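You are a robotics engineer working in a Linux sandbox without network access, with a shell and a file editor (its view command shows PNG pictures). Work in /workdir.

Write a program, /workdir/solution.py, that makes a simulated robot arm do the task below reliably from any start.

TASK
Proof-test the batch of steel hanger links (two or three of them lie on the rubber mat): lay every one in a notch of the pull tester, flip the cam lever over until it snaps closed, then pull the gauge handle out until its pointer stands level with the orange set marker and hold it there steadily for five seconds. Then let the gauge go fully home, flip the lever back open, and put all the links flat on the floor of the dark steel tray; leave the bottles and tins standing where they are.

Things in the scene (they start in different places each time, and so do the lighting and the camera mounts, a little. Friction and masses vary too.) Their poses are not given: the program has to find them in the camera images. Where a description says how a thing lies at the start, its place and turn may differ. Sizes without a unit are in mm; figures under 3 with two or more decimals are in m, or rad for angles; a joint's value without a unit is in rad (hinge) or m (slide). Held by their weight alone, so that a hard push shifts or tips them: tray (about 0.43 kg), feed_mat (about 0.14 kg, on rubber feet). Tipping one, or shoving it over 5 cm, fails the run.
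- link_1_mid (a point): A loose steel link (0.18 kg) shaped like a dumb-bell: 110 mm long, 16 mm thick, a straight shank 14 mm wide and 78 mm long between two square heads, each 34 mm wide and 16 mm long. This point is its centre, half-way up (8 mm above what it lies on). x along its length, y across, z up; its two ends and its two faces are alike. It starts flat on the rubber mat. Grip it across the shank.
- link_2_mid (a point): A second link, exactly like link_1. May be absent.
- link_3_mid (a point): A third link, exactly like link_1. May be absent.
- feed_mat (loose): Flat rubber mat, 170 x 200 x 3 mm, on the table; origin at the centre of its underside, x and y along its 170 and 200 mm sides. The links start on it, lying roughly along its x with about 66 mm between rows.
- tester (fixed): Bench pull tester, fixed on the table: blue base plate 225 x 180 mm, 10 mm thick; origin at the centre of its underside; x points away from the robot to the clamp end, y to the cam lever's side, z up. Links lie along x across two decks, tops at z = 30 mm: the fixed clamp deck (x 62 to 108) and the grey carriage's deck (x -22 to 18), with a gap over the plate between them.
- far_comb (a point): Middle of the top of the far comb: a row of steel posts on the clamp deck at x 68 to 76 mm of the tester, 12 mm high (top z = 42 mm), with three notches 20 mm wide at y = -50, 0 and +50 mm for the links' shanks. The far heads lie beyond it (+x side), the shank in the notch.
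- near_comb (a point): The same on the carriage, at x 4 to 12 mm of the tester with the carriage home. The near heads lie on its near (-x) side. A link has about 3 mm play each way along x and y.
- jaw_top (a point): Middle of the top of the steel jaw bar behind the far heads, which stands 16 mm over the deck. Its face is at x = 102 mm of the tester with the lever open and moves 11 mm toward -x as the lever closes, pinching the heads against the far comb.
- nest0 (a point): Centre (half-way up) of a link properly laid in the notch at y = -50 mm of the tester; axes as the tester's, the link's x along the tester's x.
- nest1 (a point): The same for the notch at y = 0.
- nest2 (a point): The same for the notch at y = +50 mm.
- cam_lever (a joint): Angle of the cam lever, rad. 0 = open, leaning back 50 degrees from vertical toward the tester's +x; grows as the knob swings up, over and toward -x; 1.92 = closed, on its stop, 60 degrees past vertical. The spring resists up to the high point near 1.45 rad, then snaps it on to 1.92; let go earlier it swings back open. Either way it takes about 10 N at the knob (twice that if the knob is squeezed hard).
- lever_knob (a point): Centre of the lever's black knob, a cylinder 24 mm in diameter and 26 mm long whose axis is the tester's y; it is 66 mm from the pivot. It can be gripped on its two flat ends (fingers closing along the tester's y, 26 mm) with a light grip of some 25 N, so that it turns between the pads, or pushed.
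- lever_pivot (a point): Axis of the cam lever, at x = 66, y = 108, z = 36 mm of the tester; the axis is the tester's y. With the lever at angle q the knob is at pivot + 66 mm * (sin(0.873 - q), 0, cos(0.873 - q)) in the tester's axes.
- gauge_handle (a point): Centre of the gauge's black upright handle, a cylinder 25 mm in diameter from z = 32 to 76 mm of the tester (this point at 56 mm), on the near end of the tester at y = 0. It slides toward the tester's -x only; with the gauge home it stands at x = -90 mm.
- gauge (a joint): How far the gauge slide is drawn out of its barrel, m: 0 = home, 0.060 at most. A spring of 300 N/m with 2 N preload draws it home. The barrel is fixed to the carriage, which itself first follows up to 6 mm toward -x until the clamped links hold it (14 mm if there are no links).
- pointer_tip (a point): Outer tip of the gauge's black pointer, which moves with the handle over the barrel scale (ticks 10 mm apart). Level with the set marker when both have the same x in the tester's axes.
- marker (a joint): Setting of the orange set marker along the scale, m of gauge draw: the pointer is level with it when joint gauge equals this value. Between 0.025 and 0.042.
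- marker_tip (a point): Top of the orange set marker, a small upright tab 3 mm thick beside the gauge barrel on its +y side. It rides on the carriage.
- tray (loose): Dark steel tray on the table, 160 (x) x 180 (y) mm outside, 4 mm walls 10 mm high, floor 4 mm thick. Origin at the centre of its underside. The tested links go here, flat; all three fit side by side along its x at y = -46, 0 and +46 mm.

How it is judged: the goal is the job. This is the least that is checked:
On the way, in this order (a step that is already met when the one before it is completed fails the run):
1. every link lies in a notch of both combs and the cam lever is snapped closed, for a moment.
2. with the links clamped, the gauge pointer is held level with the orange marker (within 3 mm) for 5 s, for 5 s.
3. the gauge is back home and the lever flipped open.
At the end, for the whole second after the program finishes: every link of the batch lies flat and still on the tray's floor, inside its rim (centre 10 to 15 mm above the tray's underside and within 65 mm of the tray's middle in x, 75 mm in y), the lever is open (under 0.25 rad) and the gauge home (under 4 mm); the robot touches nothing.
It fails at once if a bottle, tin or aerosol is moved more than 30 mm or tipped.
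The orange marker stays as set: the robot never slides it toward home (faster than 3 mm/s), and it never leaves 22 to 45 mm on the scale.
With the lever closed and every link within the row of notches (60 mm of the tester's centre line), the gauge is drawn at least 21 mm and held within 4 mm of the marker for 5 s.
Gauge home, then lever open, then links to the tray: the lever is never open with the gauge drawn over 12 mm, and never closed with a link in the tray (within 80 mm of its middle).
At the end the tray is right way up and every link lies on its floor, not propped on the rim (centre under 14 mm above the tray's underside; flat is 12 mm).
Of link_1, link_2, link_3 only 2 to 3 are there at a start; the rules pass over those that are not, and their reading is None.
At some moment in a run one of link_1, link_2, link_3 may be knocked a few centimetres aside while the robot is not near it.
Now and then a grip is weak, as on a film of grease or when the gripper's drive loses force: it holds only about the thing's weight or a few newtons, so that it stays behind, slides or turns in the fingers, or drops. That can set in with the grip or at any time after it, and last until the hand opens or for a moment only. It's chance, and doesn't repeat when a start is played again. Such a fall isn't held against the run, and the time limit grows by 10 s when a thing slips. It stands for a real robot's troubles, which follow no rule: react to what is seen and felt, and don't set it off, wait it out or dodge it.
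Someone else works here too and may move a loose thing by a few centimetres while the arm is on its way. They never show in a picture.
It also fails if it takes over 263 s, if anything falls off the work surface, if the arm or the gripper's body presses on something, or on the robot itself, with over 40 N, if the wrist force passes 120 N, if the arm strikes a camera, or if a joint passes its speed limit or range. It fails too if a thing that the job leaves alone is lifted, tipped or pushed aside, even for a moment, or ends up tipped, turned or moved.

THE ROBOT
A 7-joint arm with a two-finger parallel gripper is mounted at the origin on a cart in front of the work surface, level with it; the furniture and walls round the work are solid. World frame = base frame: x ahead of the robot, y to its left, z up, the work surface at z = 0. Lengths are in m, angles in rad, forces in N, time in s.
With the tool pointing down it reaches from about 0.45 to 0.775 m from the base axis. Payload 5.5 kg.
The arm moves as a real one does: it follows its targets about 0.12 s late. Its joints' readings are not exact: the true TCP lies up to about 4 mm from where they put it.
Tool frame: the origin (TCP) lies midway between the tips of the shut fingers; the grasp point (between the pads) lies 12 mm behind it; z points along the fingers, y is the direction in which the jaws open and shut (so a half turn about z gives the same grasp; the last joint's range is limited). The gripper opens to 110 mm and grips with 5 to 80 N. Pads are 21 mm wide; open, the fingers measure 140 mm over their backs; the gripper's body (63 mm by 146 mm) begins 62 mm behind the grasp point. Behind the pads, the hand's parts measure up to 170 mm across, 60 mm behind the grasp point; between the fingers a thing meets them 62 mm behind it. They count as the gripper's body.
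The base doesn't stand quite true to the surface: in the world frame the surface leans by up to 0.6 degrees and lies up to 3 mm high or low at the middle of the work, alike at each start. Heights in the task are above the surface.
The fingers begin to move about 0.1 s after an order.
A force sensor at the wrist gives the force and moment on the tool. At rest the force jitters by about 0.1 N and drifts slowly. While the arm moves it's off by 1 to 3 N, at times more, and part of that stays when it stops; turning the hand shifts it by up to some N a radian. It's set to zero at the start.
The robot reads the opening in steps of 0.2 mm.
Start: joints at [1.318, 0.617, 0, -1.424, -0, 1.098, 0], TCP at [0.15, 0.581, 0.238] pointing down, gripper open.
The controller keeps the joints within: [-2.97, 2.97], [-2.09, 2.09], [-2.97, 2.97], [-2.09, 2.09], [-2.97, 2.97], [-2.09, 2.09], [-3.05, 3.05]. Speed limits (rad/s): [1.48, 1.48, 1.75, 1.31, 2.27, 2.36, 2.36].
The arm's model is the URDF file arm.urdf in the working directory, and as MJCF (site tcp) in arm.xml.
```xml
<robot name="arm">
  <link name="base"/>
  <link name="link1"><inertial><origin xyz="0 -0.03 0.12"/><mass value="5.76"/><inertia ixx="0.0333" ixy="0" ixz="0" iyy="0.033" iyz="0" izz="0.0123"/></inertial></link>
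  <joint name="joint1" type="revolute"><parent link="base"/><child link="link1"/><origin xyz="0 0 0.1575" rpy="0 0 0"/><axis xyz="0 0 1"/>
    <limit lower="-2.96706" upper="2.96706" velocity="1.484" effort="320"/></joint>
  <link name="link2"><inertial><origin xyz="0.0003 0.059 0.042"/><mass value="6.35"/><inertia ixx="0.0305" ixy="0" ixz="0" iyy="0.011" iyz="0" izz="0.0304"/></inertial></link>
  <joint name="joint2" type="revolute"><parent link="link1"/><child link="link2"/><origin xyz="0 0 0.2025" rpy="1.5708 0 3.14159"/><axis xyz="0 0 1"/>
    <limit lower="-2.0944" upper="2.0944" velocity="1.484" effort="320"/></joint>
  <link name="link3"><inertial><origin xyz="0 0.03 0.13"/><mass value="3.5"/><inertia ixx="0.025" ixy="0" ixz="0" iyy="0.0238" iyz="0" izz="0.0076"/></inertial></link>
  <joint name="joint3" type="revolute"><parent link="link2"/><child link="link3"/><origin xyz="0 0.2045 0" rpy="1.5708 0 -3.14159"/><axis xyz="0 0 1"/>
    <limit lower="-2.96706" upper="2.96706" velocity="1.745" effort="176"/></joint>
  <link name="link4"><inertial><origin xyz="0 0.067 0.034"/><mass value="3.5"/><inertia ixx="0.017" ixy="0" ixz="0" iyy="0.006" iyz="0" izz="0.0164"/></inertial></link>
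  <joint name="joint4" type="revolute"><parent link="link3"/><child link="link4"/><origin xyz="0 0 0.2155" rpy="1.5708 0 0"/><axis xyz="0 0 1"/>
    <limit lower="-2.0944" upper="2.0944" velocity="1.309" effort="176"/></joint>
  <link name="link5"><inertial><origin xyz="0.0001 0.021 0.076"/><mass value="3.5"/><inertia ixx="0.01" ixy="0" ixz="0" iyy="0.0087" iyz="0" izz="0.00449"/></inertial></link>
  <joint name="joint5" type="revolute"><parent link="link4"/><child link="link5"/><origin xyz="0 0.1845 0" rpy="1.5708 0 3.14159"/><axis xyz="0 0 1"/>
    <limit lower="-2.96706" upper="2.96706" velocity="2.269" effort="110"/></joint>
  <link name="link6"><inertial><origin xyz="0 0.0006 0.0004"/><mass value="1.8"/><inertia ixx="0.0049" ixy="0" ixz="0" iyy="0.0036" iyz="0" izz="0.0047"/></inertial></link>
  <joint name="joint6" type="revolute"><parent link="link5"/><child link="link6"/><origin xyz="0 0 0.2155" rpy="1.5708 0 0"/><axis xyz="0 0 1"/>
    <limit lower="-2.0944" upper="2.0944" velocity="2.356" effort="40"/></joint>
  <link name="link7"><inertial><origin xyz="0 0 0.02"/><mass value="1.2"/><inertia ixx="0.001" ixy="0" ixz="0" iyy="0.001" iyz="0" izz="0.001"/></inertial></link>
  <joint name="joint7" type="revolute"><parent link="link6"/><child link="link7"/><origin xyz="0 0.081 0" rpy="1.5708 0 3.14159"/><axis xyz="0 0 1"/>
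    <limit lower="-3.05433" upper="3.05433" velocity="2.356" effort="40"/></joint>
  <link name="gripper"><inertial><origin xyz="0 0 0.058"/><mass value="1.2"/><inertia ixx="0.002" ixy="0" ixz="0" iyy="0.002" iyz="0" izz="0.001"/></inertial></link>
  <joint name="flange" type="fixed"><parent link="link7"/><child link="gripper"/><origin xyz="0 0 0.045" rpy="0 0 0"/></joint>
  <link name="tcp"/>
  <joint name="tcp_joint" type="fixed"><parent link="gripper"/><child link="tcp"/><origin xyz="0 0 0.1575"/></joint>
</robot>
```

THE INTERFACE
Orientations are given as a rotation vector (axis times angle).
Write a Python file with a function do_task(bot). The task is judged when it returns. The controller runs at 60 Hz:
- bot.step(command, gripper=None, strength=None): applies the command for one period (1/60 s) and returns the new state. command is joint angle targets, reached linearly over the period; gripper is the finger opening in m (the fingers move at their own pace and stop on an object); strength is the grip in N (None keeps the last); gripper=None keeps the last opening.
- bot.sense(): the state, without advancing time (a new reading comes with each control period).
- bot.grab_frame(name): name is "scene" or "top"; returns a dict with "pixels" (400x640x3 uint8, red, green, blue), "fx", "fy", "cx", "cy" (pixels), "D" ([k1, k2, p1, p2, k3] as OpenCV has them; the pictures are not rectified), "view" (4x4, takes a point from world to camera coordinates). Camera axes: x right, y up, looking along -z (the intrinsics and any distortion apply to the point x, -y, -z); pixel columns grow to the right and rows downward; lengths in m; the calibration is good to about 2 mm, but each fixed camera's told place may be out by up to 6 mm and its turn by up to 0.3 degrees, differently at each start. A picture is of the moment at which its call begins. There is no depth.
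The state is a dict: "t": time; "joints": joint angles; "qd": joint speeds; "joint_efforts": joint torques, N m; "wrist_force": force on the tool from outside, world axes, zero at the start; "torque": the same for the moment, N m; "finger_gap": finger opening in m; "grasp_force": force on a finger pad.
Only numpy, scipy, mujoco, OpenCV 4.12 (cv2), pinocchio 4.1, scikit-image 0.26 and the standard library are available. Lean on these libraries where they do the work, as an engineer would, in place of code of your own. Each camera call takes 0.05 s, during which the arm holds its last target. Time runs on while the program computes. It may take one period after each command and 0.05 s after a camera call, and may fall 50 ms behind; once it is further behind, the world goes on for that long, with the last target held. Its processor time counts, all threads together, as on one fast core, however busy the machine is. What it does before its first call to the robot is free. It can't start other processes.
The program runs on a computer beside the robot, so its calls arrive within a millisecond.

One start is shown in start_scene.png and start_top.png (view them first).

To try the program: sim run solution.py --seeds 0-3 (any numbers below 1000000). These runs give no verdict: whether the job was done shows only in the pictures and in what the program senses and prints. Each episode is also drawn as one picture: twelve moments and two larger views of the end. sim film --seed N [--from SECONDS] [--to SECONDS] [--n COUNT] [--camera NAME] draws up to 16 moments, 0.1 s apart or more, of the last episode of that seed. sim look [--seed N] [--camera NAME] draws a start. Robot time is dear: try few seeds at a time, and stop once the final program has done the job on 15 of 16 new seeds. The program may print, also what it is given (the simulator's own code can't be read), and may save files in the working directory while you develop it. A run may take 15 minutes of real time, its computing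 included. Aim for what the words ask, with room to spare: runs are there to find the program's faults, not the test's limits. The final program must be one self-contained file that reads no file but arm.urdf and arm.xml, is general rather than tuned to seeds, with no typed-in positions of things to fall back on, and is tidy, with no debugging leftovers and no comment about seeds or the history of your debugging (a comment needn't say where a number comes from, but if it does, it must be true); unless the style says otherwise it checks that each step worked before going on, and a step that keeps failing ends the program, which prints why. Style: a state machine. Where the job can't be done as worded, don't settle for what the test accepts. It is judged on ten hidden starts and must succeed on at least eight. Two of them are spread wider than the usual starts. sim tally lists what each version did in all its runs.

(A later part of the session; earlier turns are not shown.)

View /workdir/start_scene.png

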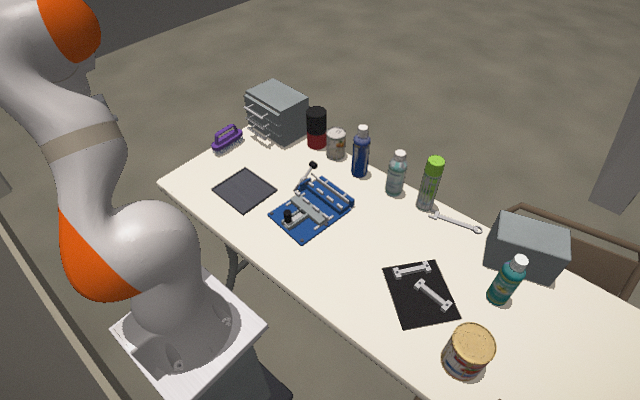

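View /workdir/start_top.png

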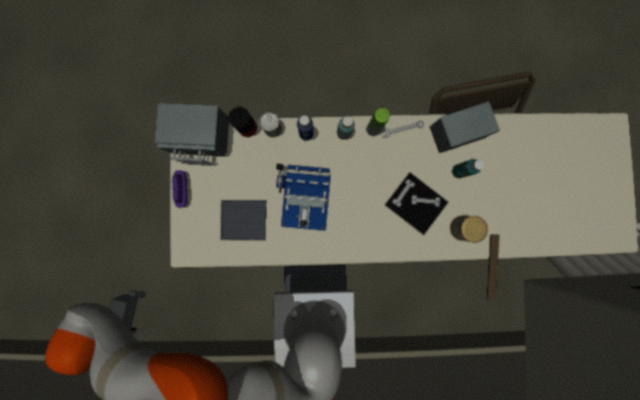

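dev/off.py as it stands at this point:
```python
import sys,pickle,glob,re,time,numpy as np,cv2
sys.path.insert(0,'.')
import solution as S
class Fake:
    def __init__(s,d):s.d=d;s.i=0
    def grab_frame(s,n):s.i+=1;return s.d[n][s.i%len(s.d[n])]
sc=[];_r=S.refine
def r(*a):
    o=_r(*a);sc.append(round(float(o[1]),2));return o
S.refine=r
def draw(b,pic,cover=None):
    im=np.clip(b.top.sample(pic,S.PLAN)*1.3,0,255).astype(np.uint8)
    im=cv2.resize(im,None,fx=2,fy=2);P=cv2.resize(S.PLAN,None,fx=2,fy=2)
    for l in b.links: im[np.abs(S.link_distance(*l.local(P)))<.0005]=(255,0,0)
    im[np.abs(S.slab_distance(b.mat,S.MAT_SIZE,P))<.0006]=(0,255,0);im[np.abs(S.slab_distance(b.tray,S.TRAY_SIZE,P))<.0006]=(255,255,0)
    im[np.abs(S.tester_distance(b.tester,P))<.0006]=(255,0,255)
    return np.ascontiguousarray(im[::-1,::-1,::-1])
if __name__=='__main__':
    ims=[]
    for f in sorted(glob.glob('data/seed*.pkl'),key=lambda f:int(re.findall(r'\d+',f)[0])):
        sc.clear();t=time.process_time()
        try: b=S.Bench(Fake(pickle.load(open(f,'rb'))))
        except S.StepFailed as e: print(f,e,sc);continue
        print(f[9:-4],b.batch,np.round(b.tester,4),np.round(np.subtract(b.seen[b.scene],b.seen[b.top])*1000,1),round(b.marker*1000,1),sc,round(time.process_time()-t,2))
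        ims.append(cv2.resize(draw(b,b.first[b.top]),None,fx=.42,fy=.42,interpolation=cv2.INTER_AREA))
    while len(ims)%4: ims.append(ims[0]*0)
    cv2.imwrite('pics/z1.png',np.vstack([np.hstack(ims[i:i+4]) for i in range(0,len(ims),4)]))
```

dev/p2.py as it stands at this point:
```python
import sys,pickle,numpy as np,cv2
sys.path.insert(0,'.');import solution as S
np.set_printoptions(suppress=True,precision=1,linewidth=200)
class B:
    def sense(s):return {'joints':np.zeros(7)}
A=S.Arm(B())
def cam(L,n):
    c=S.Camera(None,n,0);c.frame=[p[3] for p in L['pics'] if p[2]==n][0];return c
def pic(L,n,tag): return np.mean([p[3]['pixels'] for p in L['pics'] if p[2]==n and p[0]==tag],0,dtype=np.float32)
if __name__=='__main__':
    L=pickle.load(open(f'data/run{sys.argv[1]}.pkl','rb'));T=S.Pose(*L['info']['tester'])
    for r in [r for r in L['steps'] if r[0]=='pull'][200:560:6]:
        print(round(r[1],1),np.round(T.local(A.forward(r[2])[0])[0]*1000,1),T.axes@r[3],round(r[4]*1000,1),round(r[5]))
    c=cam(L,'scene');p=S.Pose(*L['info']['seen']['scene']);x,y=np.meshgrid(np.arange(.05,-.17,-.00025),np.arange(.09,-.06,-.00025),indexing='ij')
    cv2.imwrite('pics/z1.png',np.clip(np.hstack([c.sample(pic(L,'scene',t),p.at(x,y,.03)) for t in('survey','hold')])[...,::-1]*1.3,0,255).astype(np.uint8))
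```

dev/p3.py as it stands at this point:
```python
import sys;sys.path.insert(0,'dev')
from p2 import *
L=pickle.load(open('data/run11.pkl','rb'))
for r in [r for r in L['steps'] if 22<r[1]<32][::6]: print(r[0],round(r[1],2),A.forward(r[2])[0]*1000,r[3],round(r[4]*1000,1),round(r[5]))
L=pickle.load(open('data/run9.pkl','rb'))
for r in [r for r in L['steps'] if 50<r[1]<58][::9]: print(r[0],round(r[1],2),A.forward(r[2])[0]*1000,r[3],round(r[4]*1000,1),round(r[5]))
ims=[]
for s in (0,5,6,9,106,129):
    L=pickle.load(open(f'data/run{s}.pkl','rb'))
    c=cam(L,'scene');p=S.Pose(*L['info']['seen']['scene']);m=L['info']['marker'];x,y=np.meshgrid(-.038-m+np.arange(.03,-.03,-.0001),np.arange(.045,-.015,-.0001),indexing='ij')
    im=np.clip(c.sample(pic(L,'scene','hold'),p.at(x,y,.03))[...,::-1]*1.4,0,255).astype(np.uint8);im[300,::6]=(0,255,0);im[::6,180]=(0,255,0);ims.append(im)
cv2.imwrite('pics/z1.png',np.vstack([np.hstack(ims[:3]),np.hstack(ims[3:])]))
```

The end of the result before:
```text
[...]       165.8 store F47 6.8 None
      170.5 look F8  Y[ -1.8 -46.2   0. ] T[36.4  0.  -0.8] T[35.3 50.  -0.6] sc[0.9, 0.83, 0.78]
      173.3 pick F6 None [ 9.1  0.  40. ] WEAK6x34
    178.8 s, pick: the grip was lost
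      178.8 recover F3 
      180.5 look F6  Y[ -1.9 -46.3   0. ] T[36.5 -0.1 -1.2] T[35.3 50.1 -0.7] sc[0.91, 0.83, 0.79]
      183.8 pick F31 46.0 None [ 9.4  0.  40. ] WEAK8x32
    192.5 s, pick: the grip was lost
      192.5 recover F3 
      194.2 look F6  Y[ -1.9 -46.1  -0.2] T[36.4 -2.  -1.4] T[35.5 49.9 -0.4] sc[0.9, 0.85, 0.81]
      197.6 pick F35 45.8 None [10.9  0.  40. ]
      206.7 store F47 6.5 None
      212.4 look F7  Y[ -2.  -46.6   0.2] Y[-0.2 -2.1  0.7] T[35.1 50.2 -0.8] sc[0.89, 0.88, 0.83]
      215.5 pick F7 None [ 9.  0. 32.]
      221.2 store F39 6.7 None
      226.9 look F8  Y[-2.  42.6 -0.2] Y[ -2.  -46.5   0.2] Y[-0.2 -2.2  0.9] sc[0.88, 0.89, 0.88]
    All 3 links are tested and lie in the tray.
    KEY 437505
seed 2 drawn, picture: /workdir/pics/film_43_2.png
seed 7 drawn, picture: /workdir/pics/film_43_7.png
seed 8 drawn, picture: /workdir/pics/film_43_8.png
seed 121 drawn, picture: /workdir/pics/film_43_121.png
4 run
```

```bash
cd /workdir; cat > dev/rl.py <<'E'
import sys;sys.path.insert(0,'dev')
from off import *
np.set_printoptions(suppress=True,precision=1,linewidth=200)
def bench(seed):
    L=pickle.load(open(f'data/run{seed}.pkl','rb'))
    b=S.Bench(Fake({n:[p[3] for p in L['pics'] if p[2]==n and p[0]=='survey'] for n in('top','scene')}));b.anchor(S.Pose(*L['info']['tester']))
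    lk={n:[p for p in L['pics'] if p[2]==n and p[0]=='look'] for n in('top','scene')}
    return L,b,lk
def at(b,lk,k):
    b.top.bot=b.scene.bot=Fake({n:[lk[n][k][3]] for n in lk});sc.clear();b.look()
    return {c:lk[c.name][k][3]['pixels'].astype(np.float32) for c in(b.top,b.scene)}
if __name__=='__main__':
    rows=[]
    for a in sys.argv[1:]:
        seed,k=a.split(':');L,b,lk=bench(seed);pics=at(b,lk,int(k));print(a,sc)
        cov=b.link_cover(pics);cov=cov[0] if isinstance(cov,tuple) else cov
        f=lambda m:cv2.resize(np.clip(m,0,255).astype(np.uint8),None,fx=2,fy=2)[::-1,::-1,::-1]
        r=np.hstack([draw(b,pics[b.top])[:,230:930],f(b.scene.sample(pics[b.scene],S.PLAN))[:,230:930],f(np.dstack([cov]*3)*255)[:,230:930]]);rows.append(r[60:500])
    cv2.imwrite('pics/z1.png',np.vstack(rows))
E
python dev/rl.py 7:-1 2:-1 8:-1 121:2
```

View /workdir/pics/z1.png

```text
7:-1 [0.28, 0.33, 0.76, 0.72, 0.61]
2:-1 [0.28, 0.31, 0.86, 0.84, 0.64]
8:-1 [0.28, 0.33, 0.9, 0.42]
121:2 [0.29, 0.33, 0.89, 0.85, 0.65]
```

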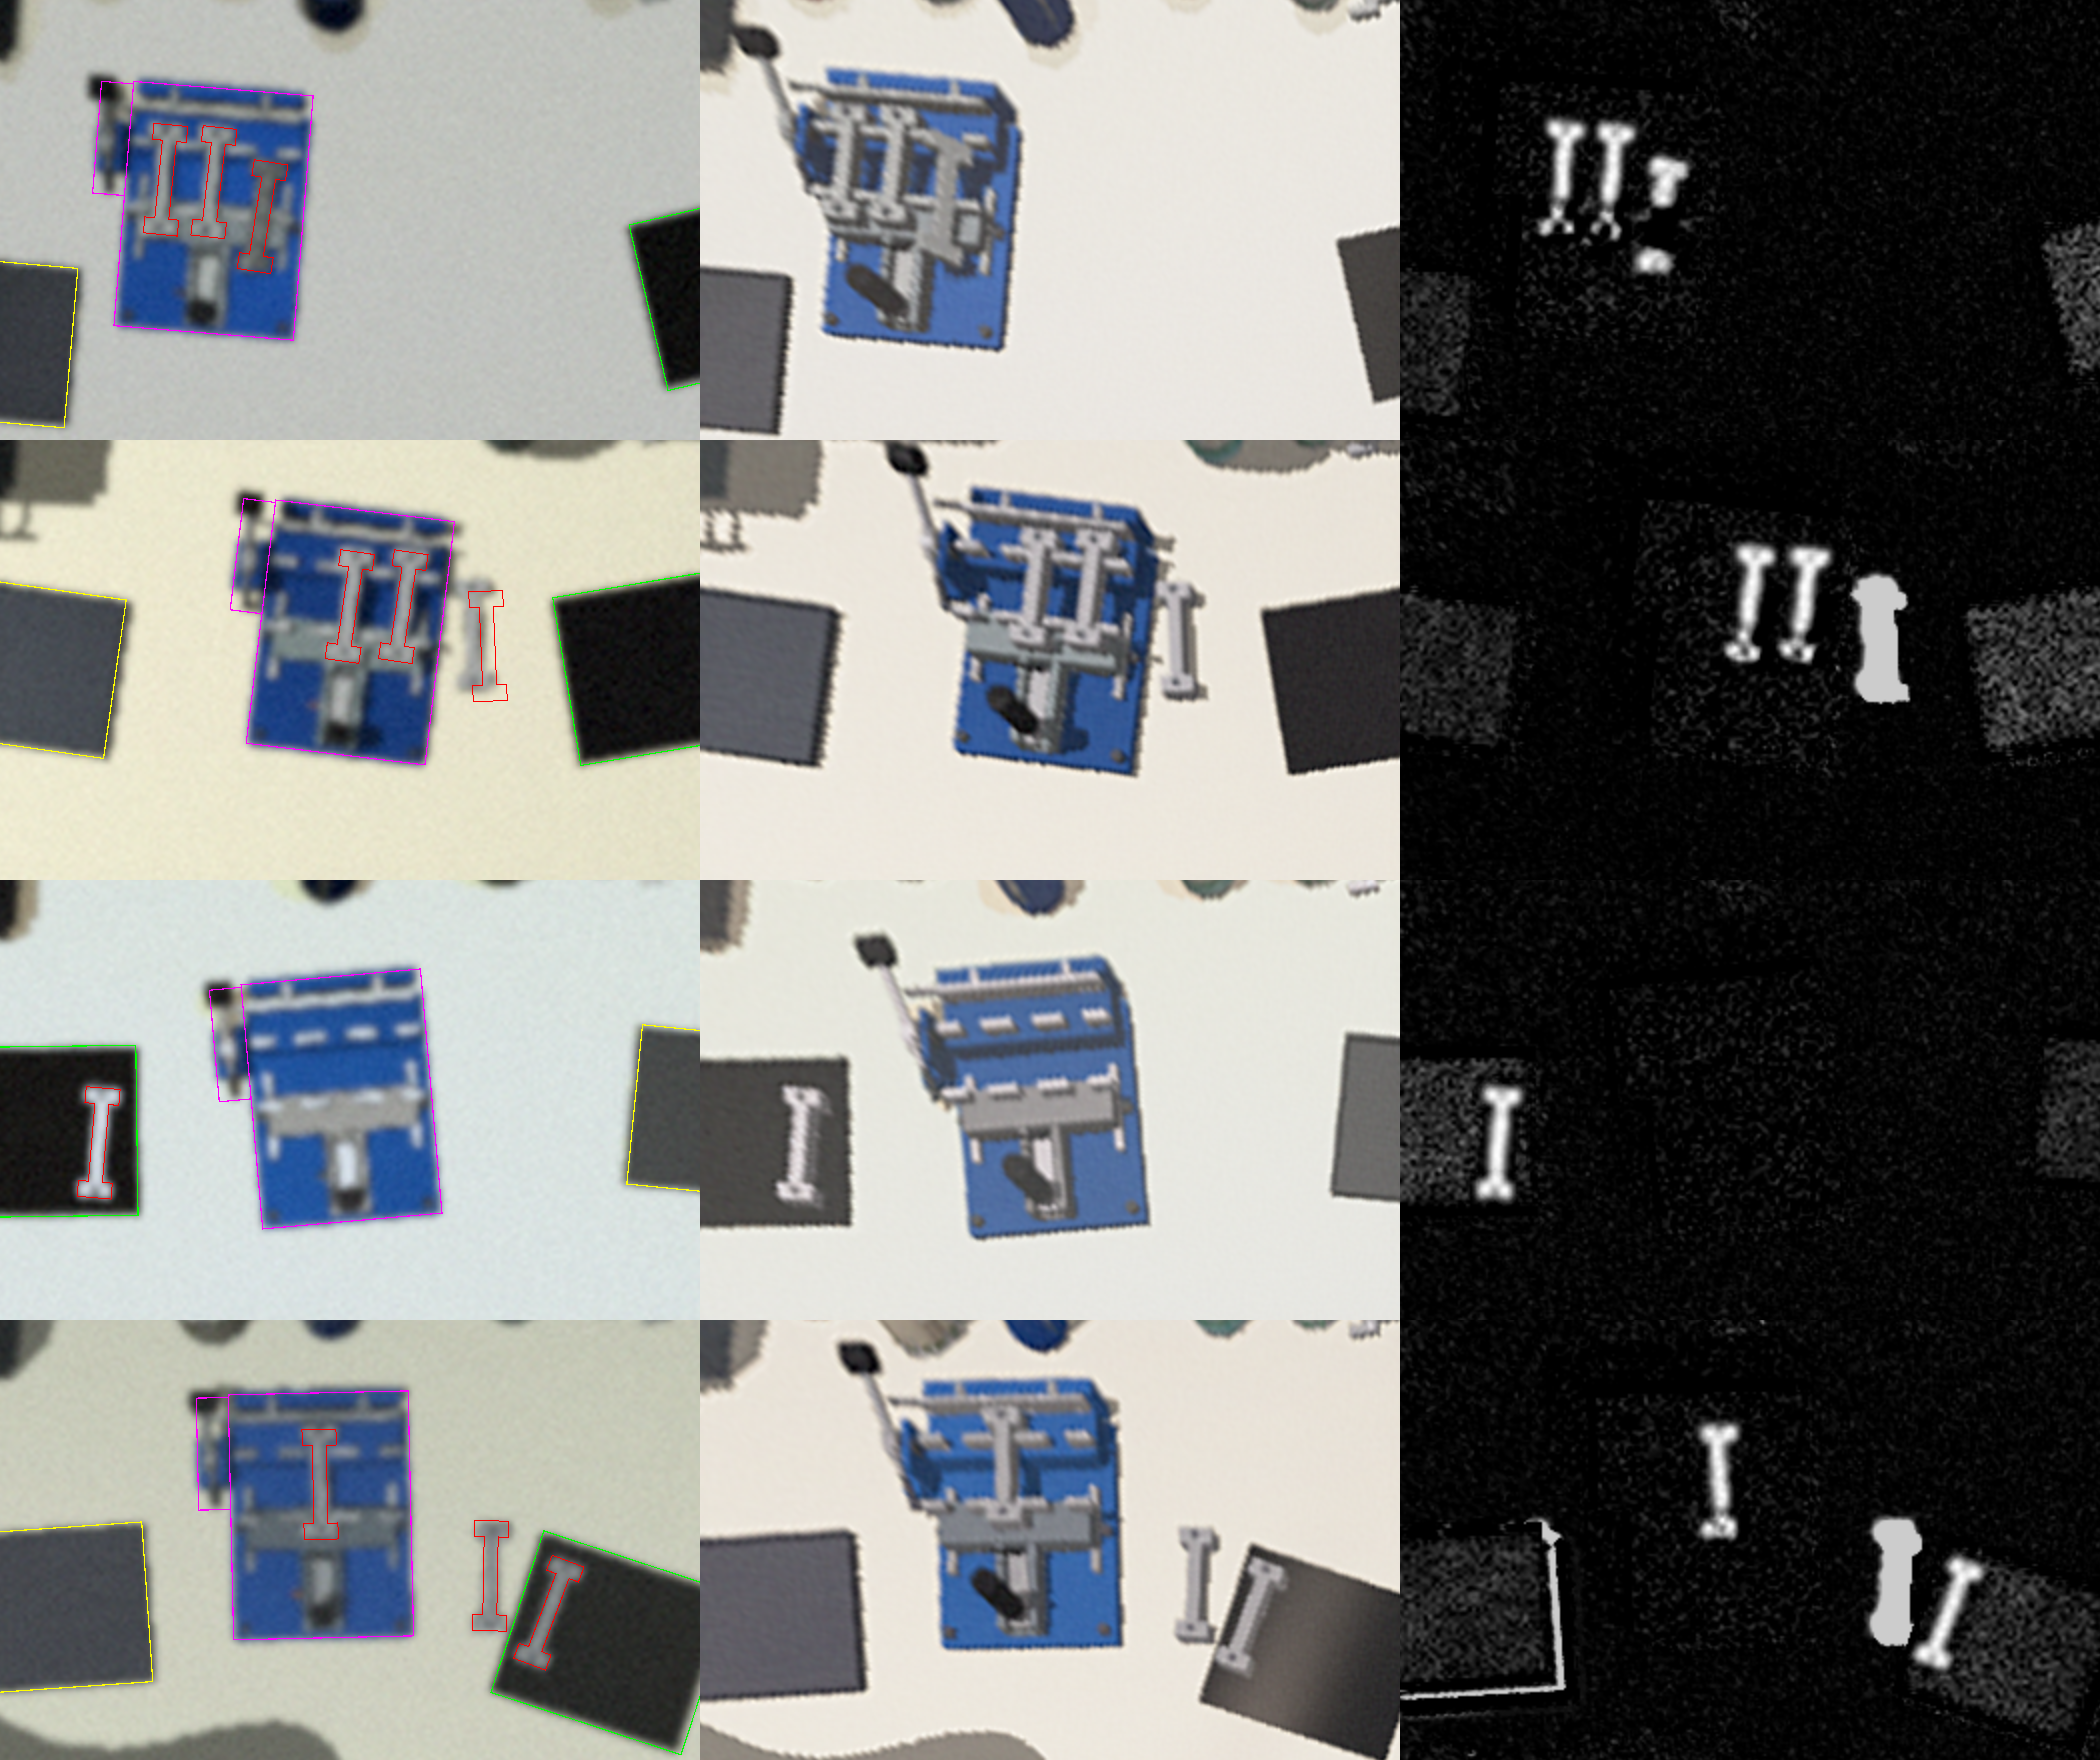

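```bash
cd /workdir; sed -i 's/\[:,230:930\]/[:,X0:X0+700]/g; s/^def bench/import os;X0=int(os.environ.get("X0",230))\ndef bench/' dev/rl.py; X0=0 python dev/rl.py 8:-1; cat > dev/p3.py <<'E'
import sys;sys.path.insert(0,'dev')
from p2 import *
L=pickle.load(open('data/run2.pkl','rb'))
for r in [r for r in L['steps'] if 76.5<r[1]<79.6][::8]: print(r[0],round(r[1],2),A.forward(r[2])[0]*1000,r[3],round(r[4]*1000,1),round(r[5]))
L=pickle.load(open('data/run7.pkl','rb'))
for r in [r for r in L['steps'] if 202<r[1]<203.4][::4]: print(r[0],round(r[1],2),A.forward(r[2])[0]*1000,r[3],round(r[4]*1000,1),round(r[5]))
for r in [r for r in L['steps'] if 107<r[1]<113][::8]: print(r[0],round(r[1],2),A.forward(r[2])[0]*1000,r[3],round(r[4]*1000,1),round(r[5]))
E
python dev/p3.py
```

View /workdir/pics/z1.png

```text
8:-1 [0.28, 0.33, 0.9, 0.42]
pick 76.51 [ 552.7 -139.    49.9] [-1.3 -0.7  0.3] 40.0 0
pick 76.64 [ 552.7 -139.    48.3] [-1.2 -0.5  0.5] 40.0 0
pick 76.78 [ 552.7 -139.    46.7] [-0.8 -1.  -0.2] 40.0 0
pick 76.91 [ 552.7 -139.    45.1] [-1.1 -0.5 -0.1] 40.0 0
pick 77.04 [ 552.7 -139.    43.5] [-0.9 -0.6  0.3] 40.0 0
pick 77.17 [ 552.7 -139.    41.9] [-0.9 -0.8  0.3] 40.0 0
pick 77.31 [ 552.7 -139.    40.3] [-0.9 -0.3  0.4] 40.0 0
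pick 77.44 [ 552.7 -139.    38.7] [-0.8 -0.2  0.1] 40.0 0
pick 77.58 [ 552.7 -139.    37.1] [-0.8 -0.6 -0.1] 40.0 0
pick 77.71 [ 552.7 -139.    35.5] [-0.6 -0.9  0.2] 40.0 0
pick 77.84 [ 552.7 -139.    33.9] [-1.  -0.4 -0.2] 40.0 0
pick 77.97 [ 552.7 -139.    32.3] [-0.9 -0.4 -0.4] 40.0 0
pick 78.11 [ 552.7 -139.    30.7] [-1.  -0.6 -0.3] 40.0 0
pick 78.24 [ 552.7 -139.    29.1] [-1.1 -0.6 -0.3] 40.0 0
pick 78.38 [ 552.7 -139.    27.5] [-1.  -0.7 -0. ] 40.0 0
pick 78.51 [ 552.7 -139.    25.9] [-1.1 -0.7 -0.2] 40.0 0
pick 78.64 [ 552.7 -139.    24.3] [-0.8 -0.4  0.3] 40.0 0
pick 78.78 [ 552.7 -139.    22.7] [-1.1 -0.3  0.1] 40.0 0
pick 78.91 [ 552.7 -139.    21.1] [-0.9 -0.2  0.4] 40.0 0
pick 79.04 [ 552.7 -139.    19.6] [-1.2 -0.5  0.3] 40.0 0
pick 79.17 [ 552.7 -139.    18. ] [-0.8 -0.8 -0.1] 40.0 0
pick 79.31 [ 552.7 -139.    16.4] [-1.1 -0.8  0.8] 40.0 0
pick 79.44 [ 552.7 -139.    16.8] [-1.2 -0.3  0.4] 40.0 0
recover 79.58 [ 552.7 -139.    17.6] [-1.1 -0.5  0.3] 40.0 0
pick 202.01 [564.1  82.6  52.5] [-0.4 -1.9 -0.4] 24.0 0
pick 202.07 [564.1  82.6  51.5] [-0.1 -2.5 -0.5] 24.0 0
pick 202.14 [564.1  82.6  50.5] [-0.5 -2.6  0.2] 24.0 0
pick 202.21 [564.1  82.6  49.5] [-0.7 -2.  -0.2] 24.0 0
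pick 202.28 [564.1  82.6  48.5] [-0.5 -2.4 -0.1] 24.0 0
pick 202.34 [564.1  82.6  47.5] [ 0.1 -2.5 -0. ] 24.0 0
pick 202.41 [564.1  82.6  46.5] [-1.2 -2.5  0.1] 24.0 0
pick 202.47 [564.1  82.6  45.6] [-0.6 -2.1 -0.1] 24.0 0
pick 202.54 [564.1  82.6  44.6] [-0.3 -2.3 -0.1] 24.0 0
pick 202.61 [564.1  82.6  43.6] [-0.5 -2.4 -0.4] 24.0 0
pick 202.68 [564.1  82.6  42.6] [-0.3 -2.3 -0.5] 24.0 0
pick 202.74 [564.1  82.6  41.6] [-0.3 -2.  -0.6] 24.0 0
pick 202.81 [564.1  82.6  40.7] [-0.4 -2.3 -0.7] 24.0 0
pick 202.88 [564.   82.6  40.2] [-0.6 -2.  -0.3] 24.0 0
pick 202.94 [564.   82.6  40. ] [-0.7 -2.2 -0.2] 24.0 0
pick 203.01 [564.1  82.6  40. ] [-0.4 -1.9 -0.1] 24.0 0
pick 203.07 [564.   82.5  39.9] [-1.  -2.8  0.1] 18.7 70
pick 203.14 [564.   82.5  39.9] [-0.8 -2.7 -0.2] 18.7 70
pick 203.21 [564.   82.5  39.9] [-1.1 -2.7 -0. ] 18.7 70
pick 203.28 [564.   82.5  39.9] [-0.9 -2.8 -0. ] 18.7 70
recover 203.34 [564.   82.5  39.9] [-1.  -2.5 -0. ] 19.7 20
pick 107.01 [543.9  -0.2   1.9] [-0.1 -1.9 -0.4] 31.9 0
pick 107.14 [543.9  -0.2   0.9] [-6.5 -2.7 26.7] 31.9 14
pick 107.28 [543.9  -0.2   2.1] [ 0.1 -1.7  0.2] 31.9 0
pick 107.41 [543.9  -0.2   2.4] [ 0.4 -1.1 -0.3] 22.9 0
pick 107.54 [543.9  -0.2   2.4] [-0.1 -1.7  0.2] 13.6 70
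pick 107.67 [543.9  -0.2   2.4] [-0.1 -1.6  0. ] 13.6 70
pick 107.81 [543.8  -0.2   2.6] [ 0.2 -2.4 -1.8] 13.6 70
pick 107.94 [543.8  -0.2   5.5] [ 0.1 -1.6 -1.6] 13.6 70
pick 108.08 [543.8  -0.2  10.6] [-0.4 -2.3 -1.6] 13.6 70
pick 108.21 [543.9  -0.2  15.8] [ 0.3 -2.2 -0.6] 13.8 30
pick 108.34 [543.9  -0.2  18.1] [ 0.1 -2.  -1.8] 13.6 70
pick 108.47 [543.6  -0.2  22.3] [-0.7 -2.1 -4.1] 13.6 70
pick 108.61 [543.7  -0.2  40.6] [ 0.6 -3.1 -2.8] 13.6 70
pick 108.74 [543.9  -0.2  65. ] [ 0.9 -1.9 -1.6] 13.6 70
pick 108.88 [544.   -0.2  89.4] [ 0.7 -2.3 -0.7] 13.6 70
insert 109.01 [544.1  -0.2 103.7] [ 1.  -1.9 -0.1] 13.6 70
insert 109.14 [544.    0.3 106.1] [-0.5 -3.2 -1.6] 13.6 70
insert 109.28 [545.5   7.3 106.3] [-1.1 -3.7 -1. ] 13.6 70
insert 109.41 [549.8  27.5 106.3] [-1.5 -4.3 -0.3] 13.6 70
insert 109.54 [555.9  56.4 106.3] [-2.2 -1.7 -3.2] 13.6 70
insert 109.67 [562.2  86.8 106.3] [-1.7 -3.3 -1.1] 13.6 70
insert 109.81 [568.6 117.3 106.3] [-2.1 -2.1 -2.6] 13.6 70
insert 109.94 [574.9 147.3 106.3] [-0.2 -0.4 -2.4] 13.6 70
insert 110.08 [579.6 170.9 106.3] [ 1.4  0.5 -1.7] 13.6 70
insert 110.21 [581.6 181.1 106.3] [ 0.2 -1.2 -1.3] 13.6 70
insert 110.34 [582.1 182.8 105.8] [-0.3 -2.1 -0.7] 13.6 70
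insert 110.47 [582.2 182.9  99.1] [-1.  -1.5 -0.3] 13.6 70
insert 110.61 [582.1 182.9  88.2] [-0.8 -3.  -2.2] 13.6 70
insert 110.74 [582.  182.8  79.1] [-0.5 -2.3 -2.2] 13.6 70
insert 110.88 [582.  182.8  77. ] [-0.3 -1.9 -1.4] 13.6 70
insert 111.01 [582.1 182.9  76.8] [-0.3 -1.9 -1.2] 13.6 70
insert 111.14 [582.1 182.9  75.4] [-0.6 -2.4 -1.1] 13.6 70
insert 111.28 [582.1 182.9  73.5] [-0.2 -2.3 -1.5] 13.6 70
insert 111.41 [582.1 182.9  71.5] [-0.1 -2.2 -1.9] 13.6 70
insert 111.54 [582.1 182.9  69.5] [-0.3 -1.8 -1.2] 13.6 70
insert 111.67 [582.1 182.9  67.5] [-0.5 -1.4 -1.8] 13.6 70
insert 111.81 [582.1 182.9  65.5] [-0.6 -2.3 -1.7] 13.6 70
insert 111.94 [582.1 182.9  63.5] [-0.9 -2.1 -1. ] 13.6 70
insert 112.08 [582.1 182.9  61.6] [-0.5 -2.4 -1.1] 13.6 70
insert 112.21 [582.1 182.9  59.6] [-0.2 -2.5 -1.4] 13.6 70
insert 112.34 [582.1 182.9  57.6] [-1.  -1.8 -0.7] 13.6 70
insert 112.47 [582.3 182.9  56.4] [ 0.  -2.2  4.7] 13.6 70
recover 112.61 [582.2 182.9  57.9] [-0.1 -2.  -1.6] 13.6 70
recover 112.74 [582.1 182.9  58.3] [-0.8 -2.  -1.9] 13.6 70
recover 112.88 [582.1 182.8  61. ] [-0.3 -1.9 -2.1] 13.6 70
```

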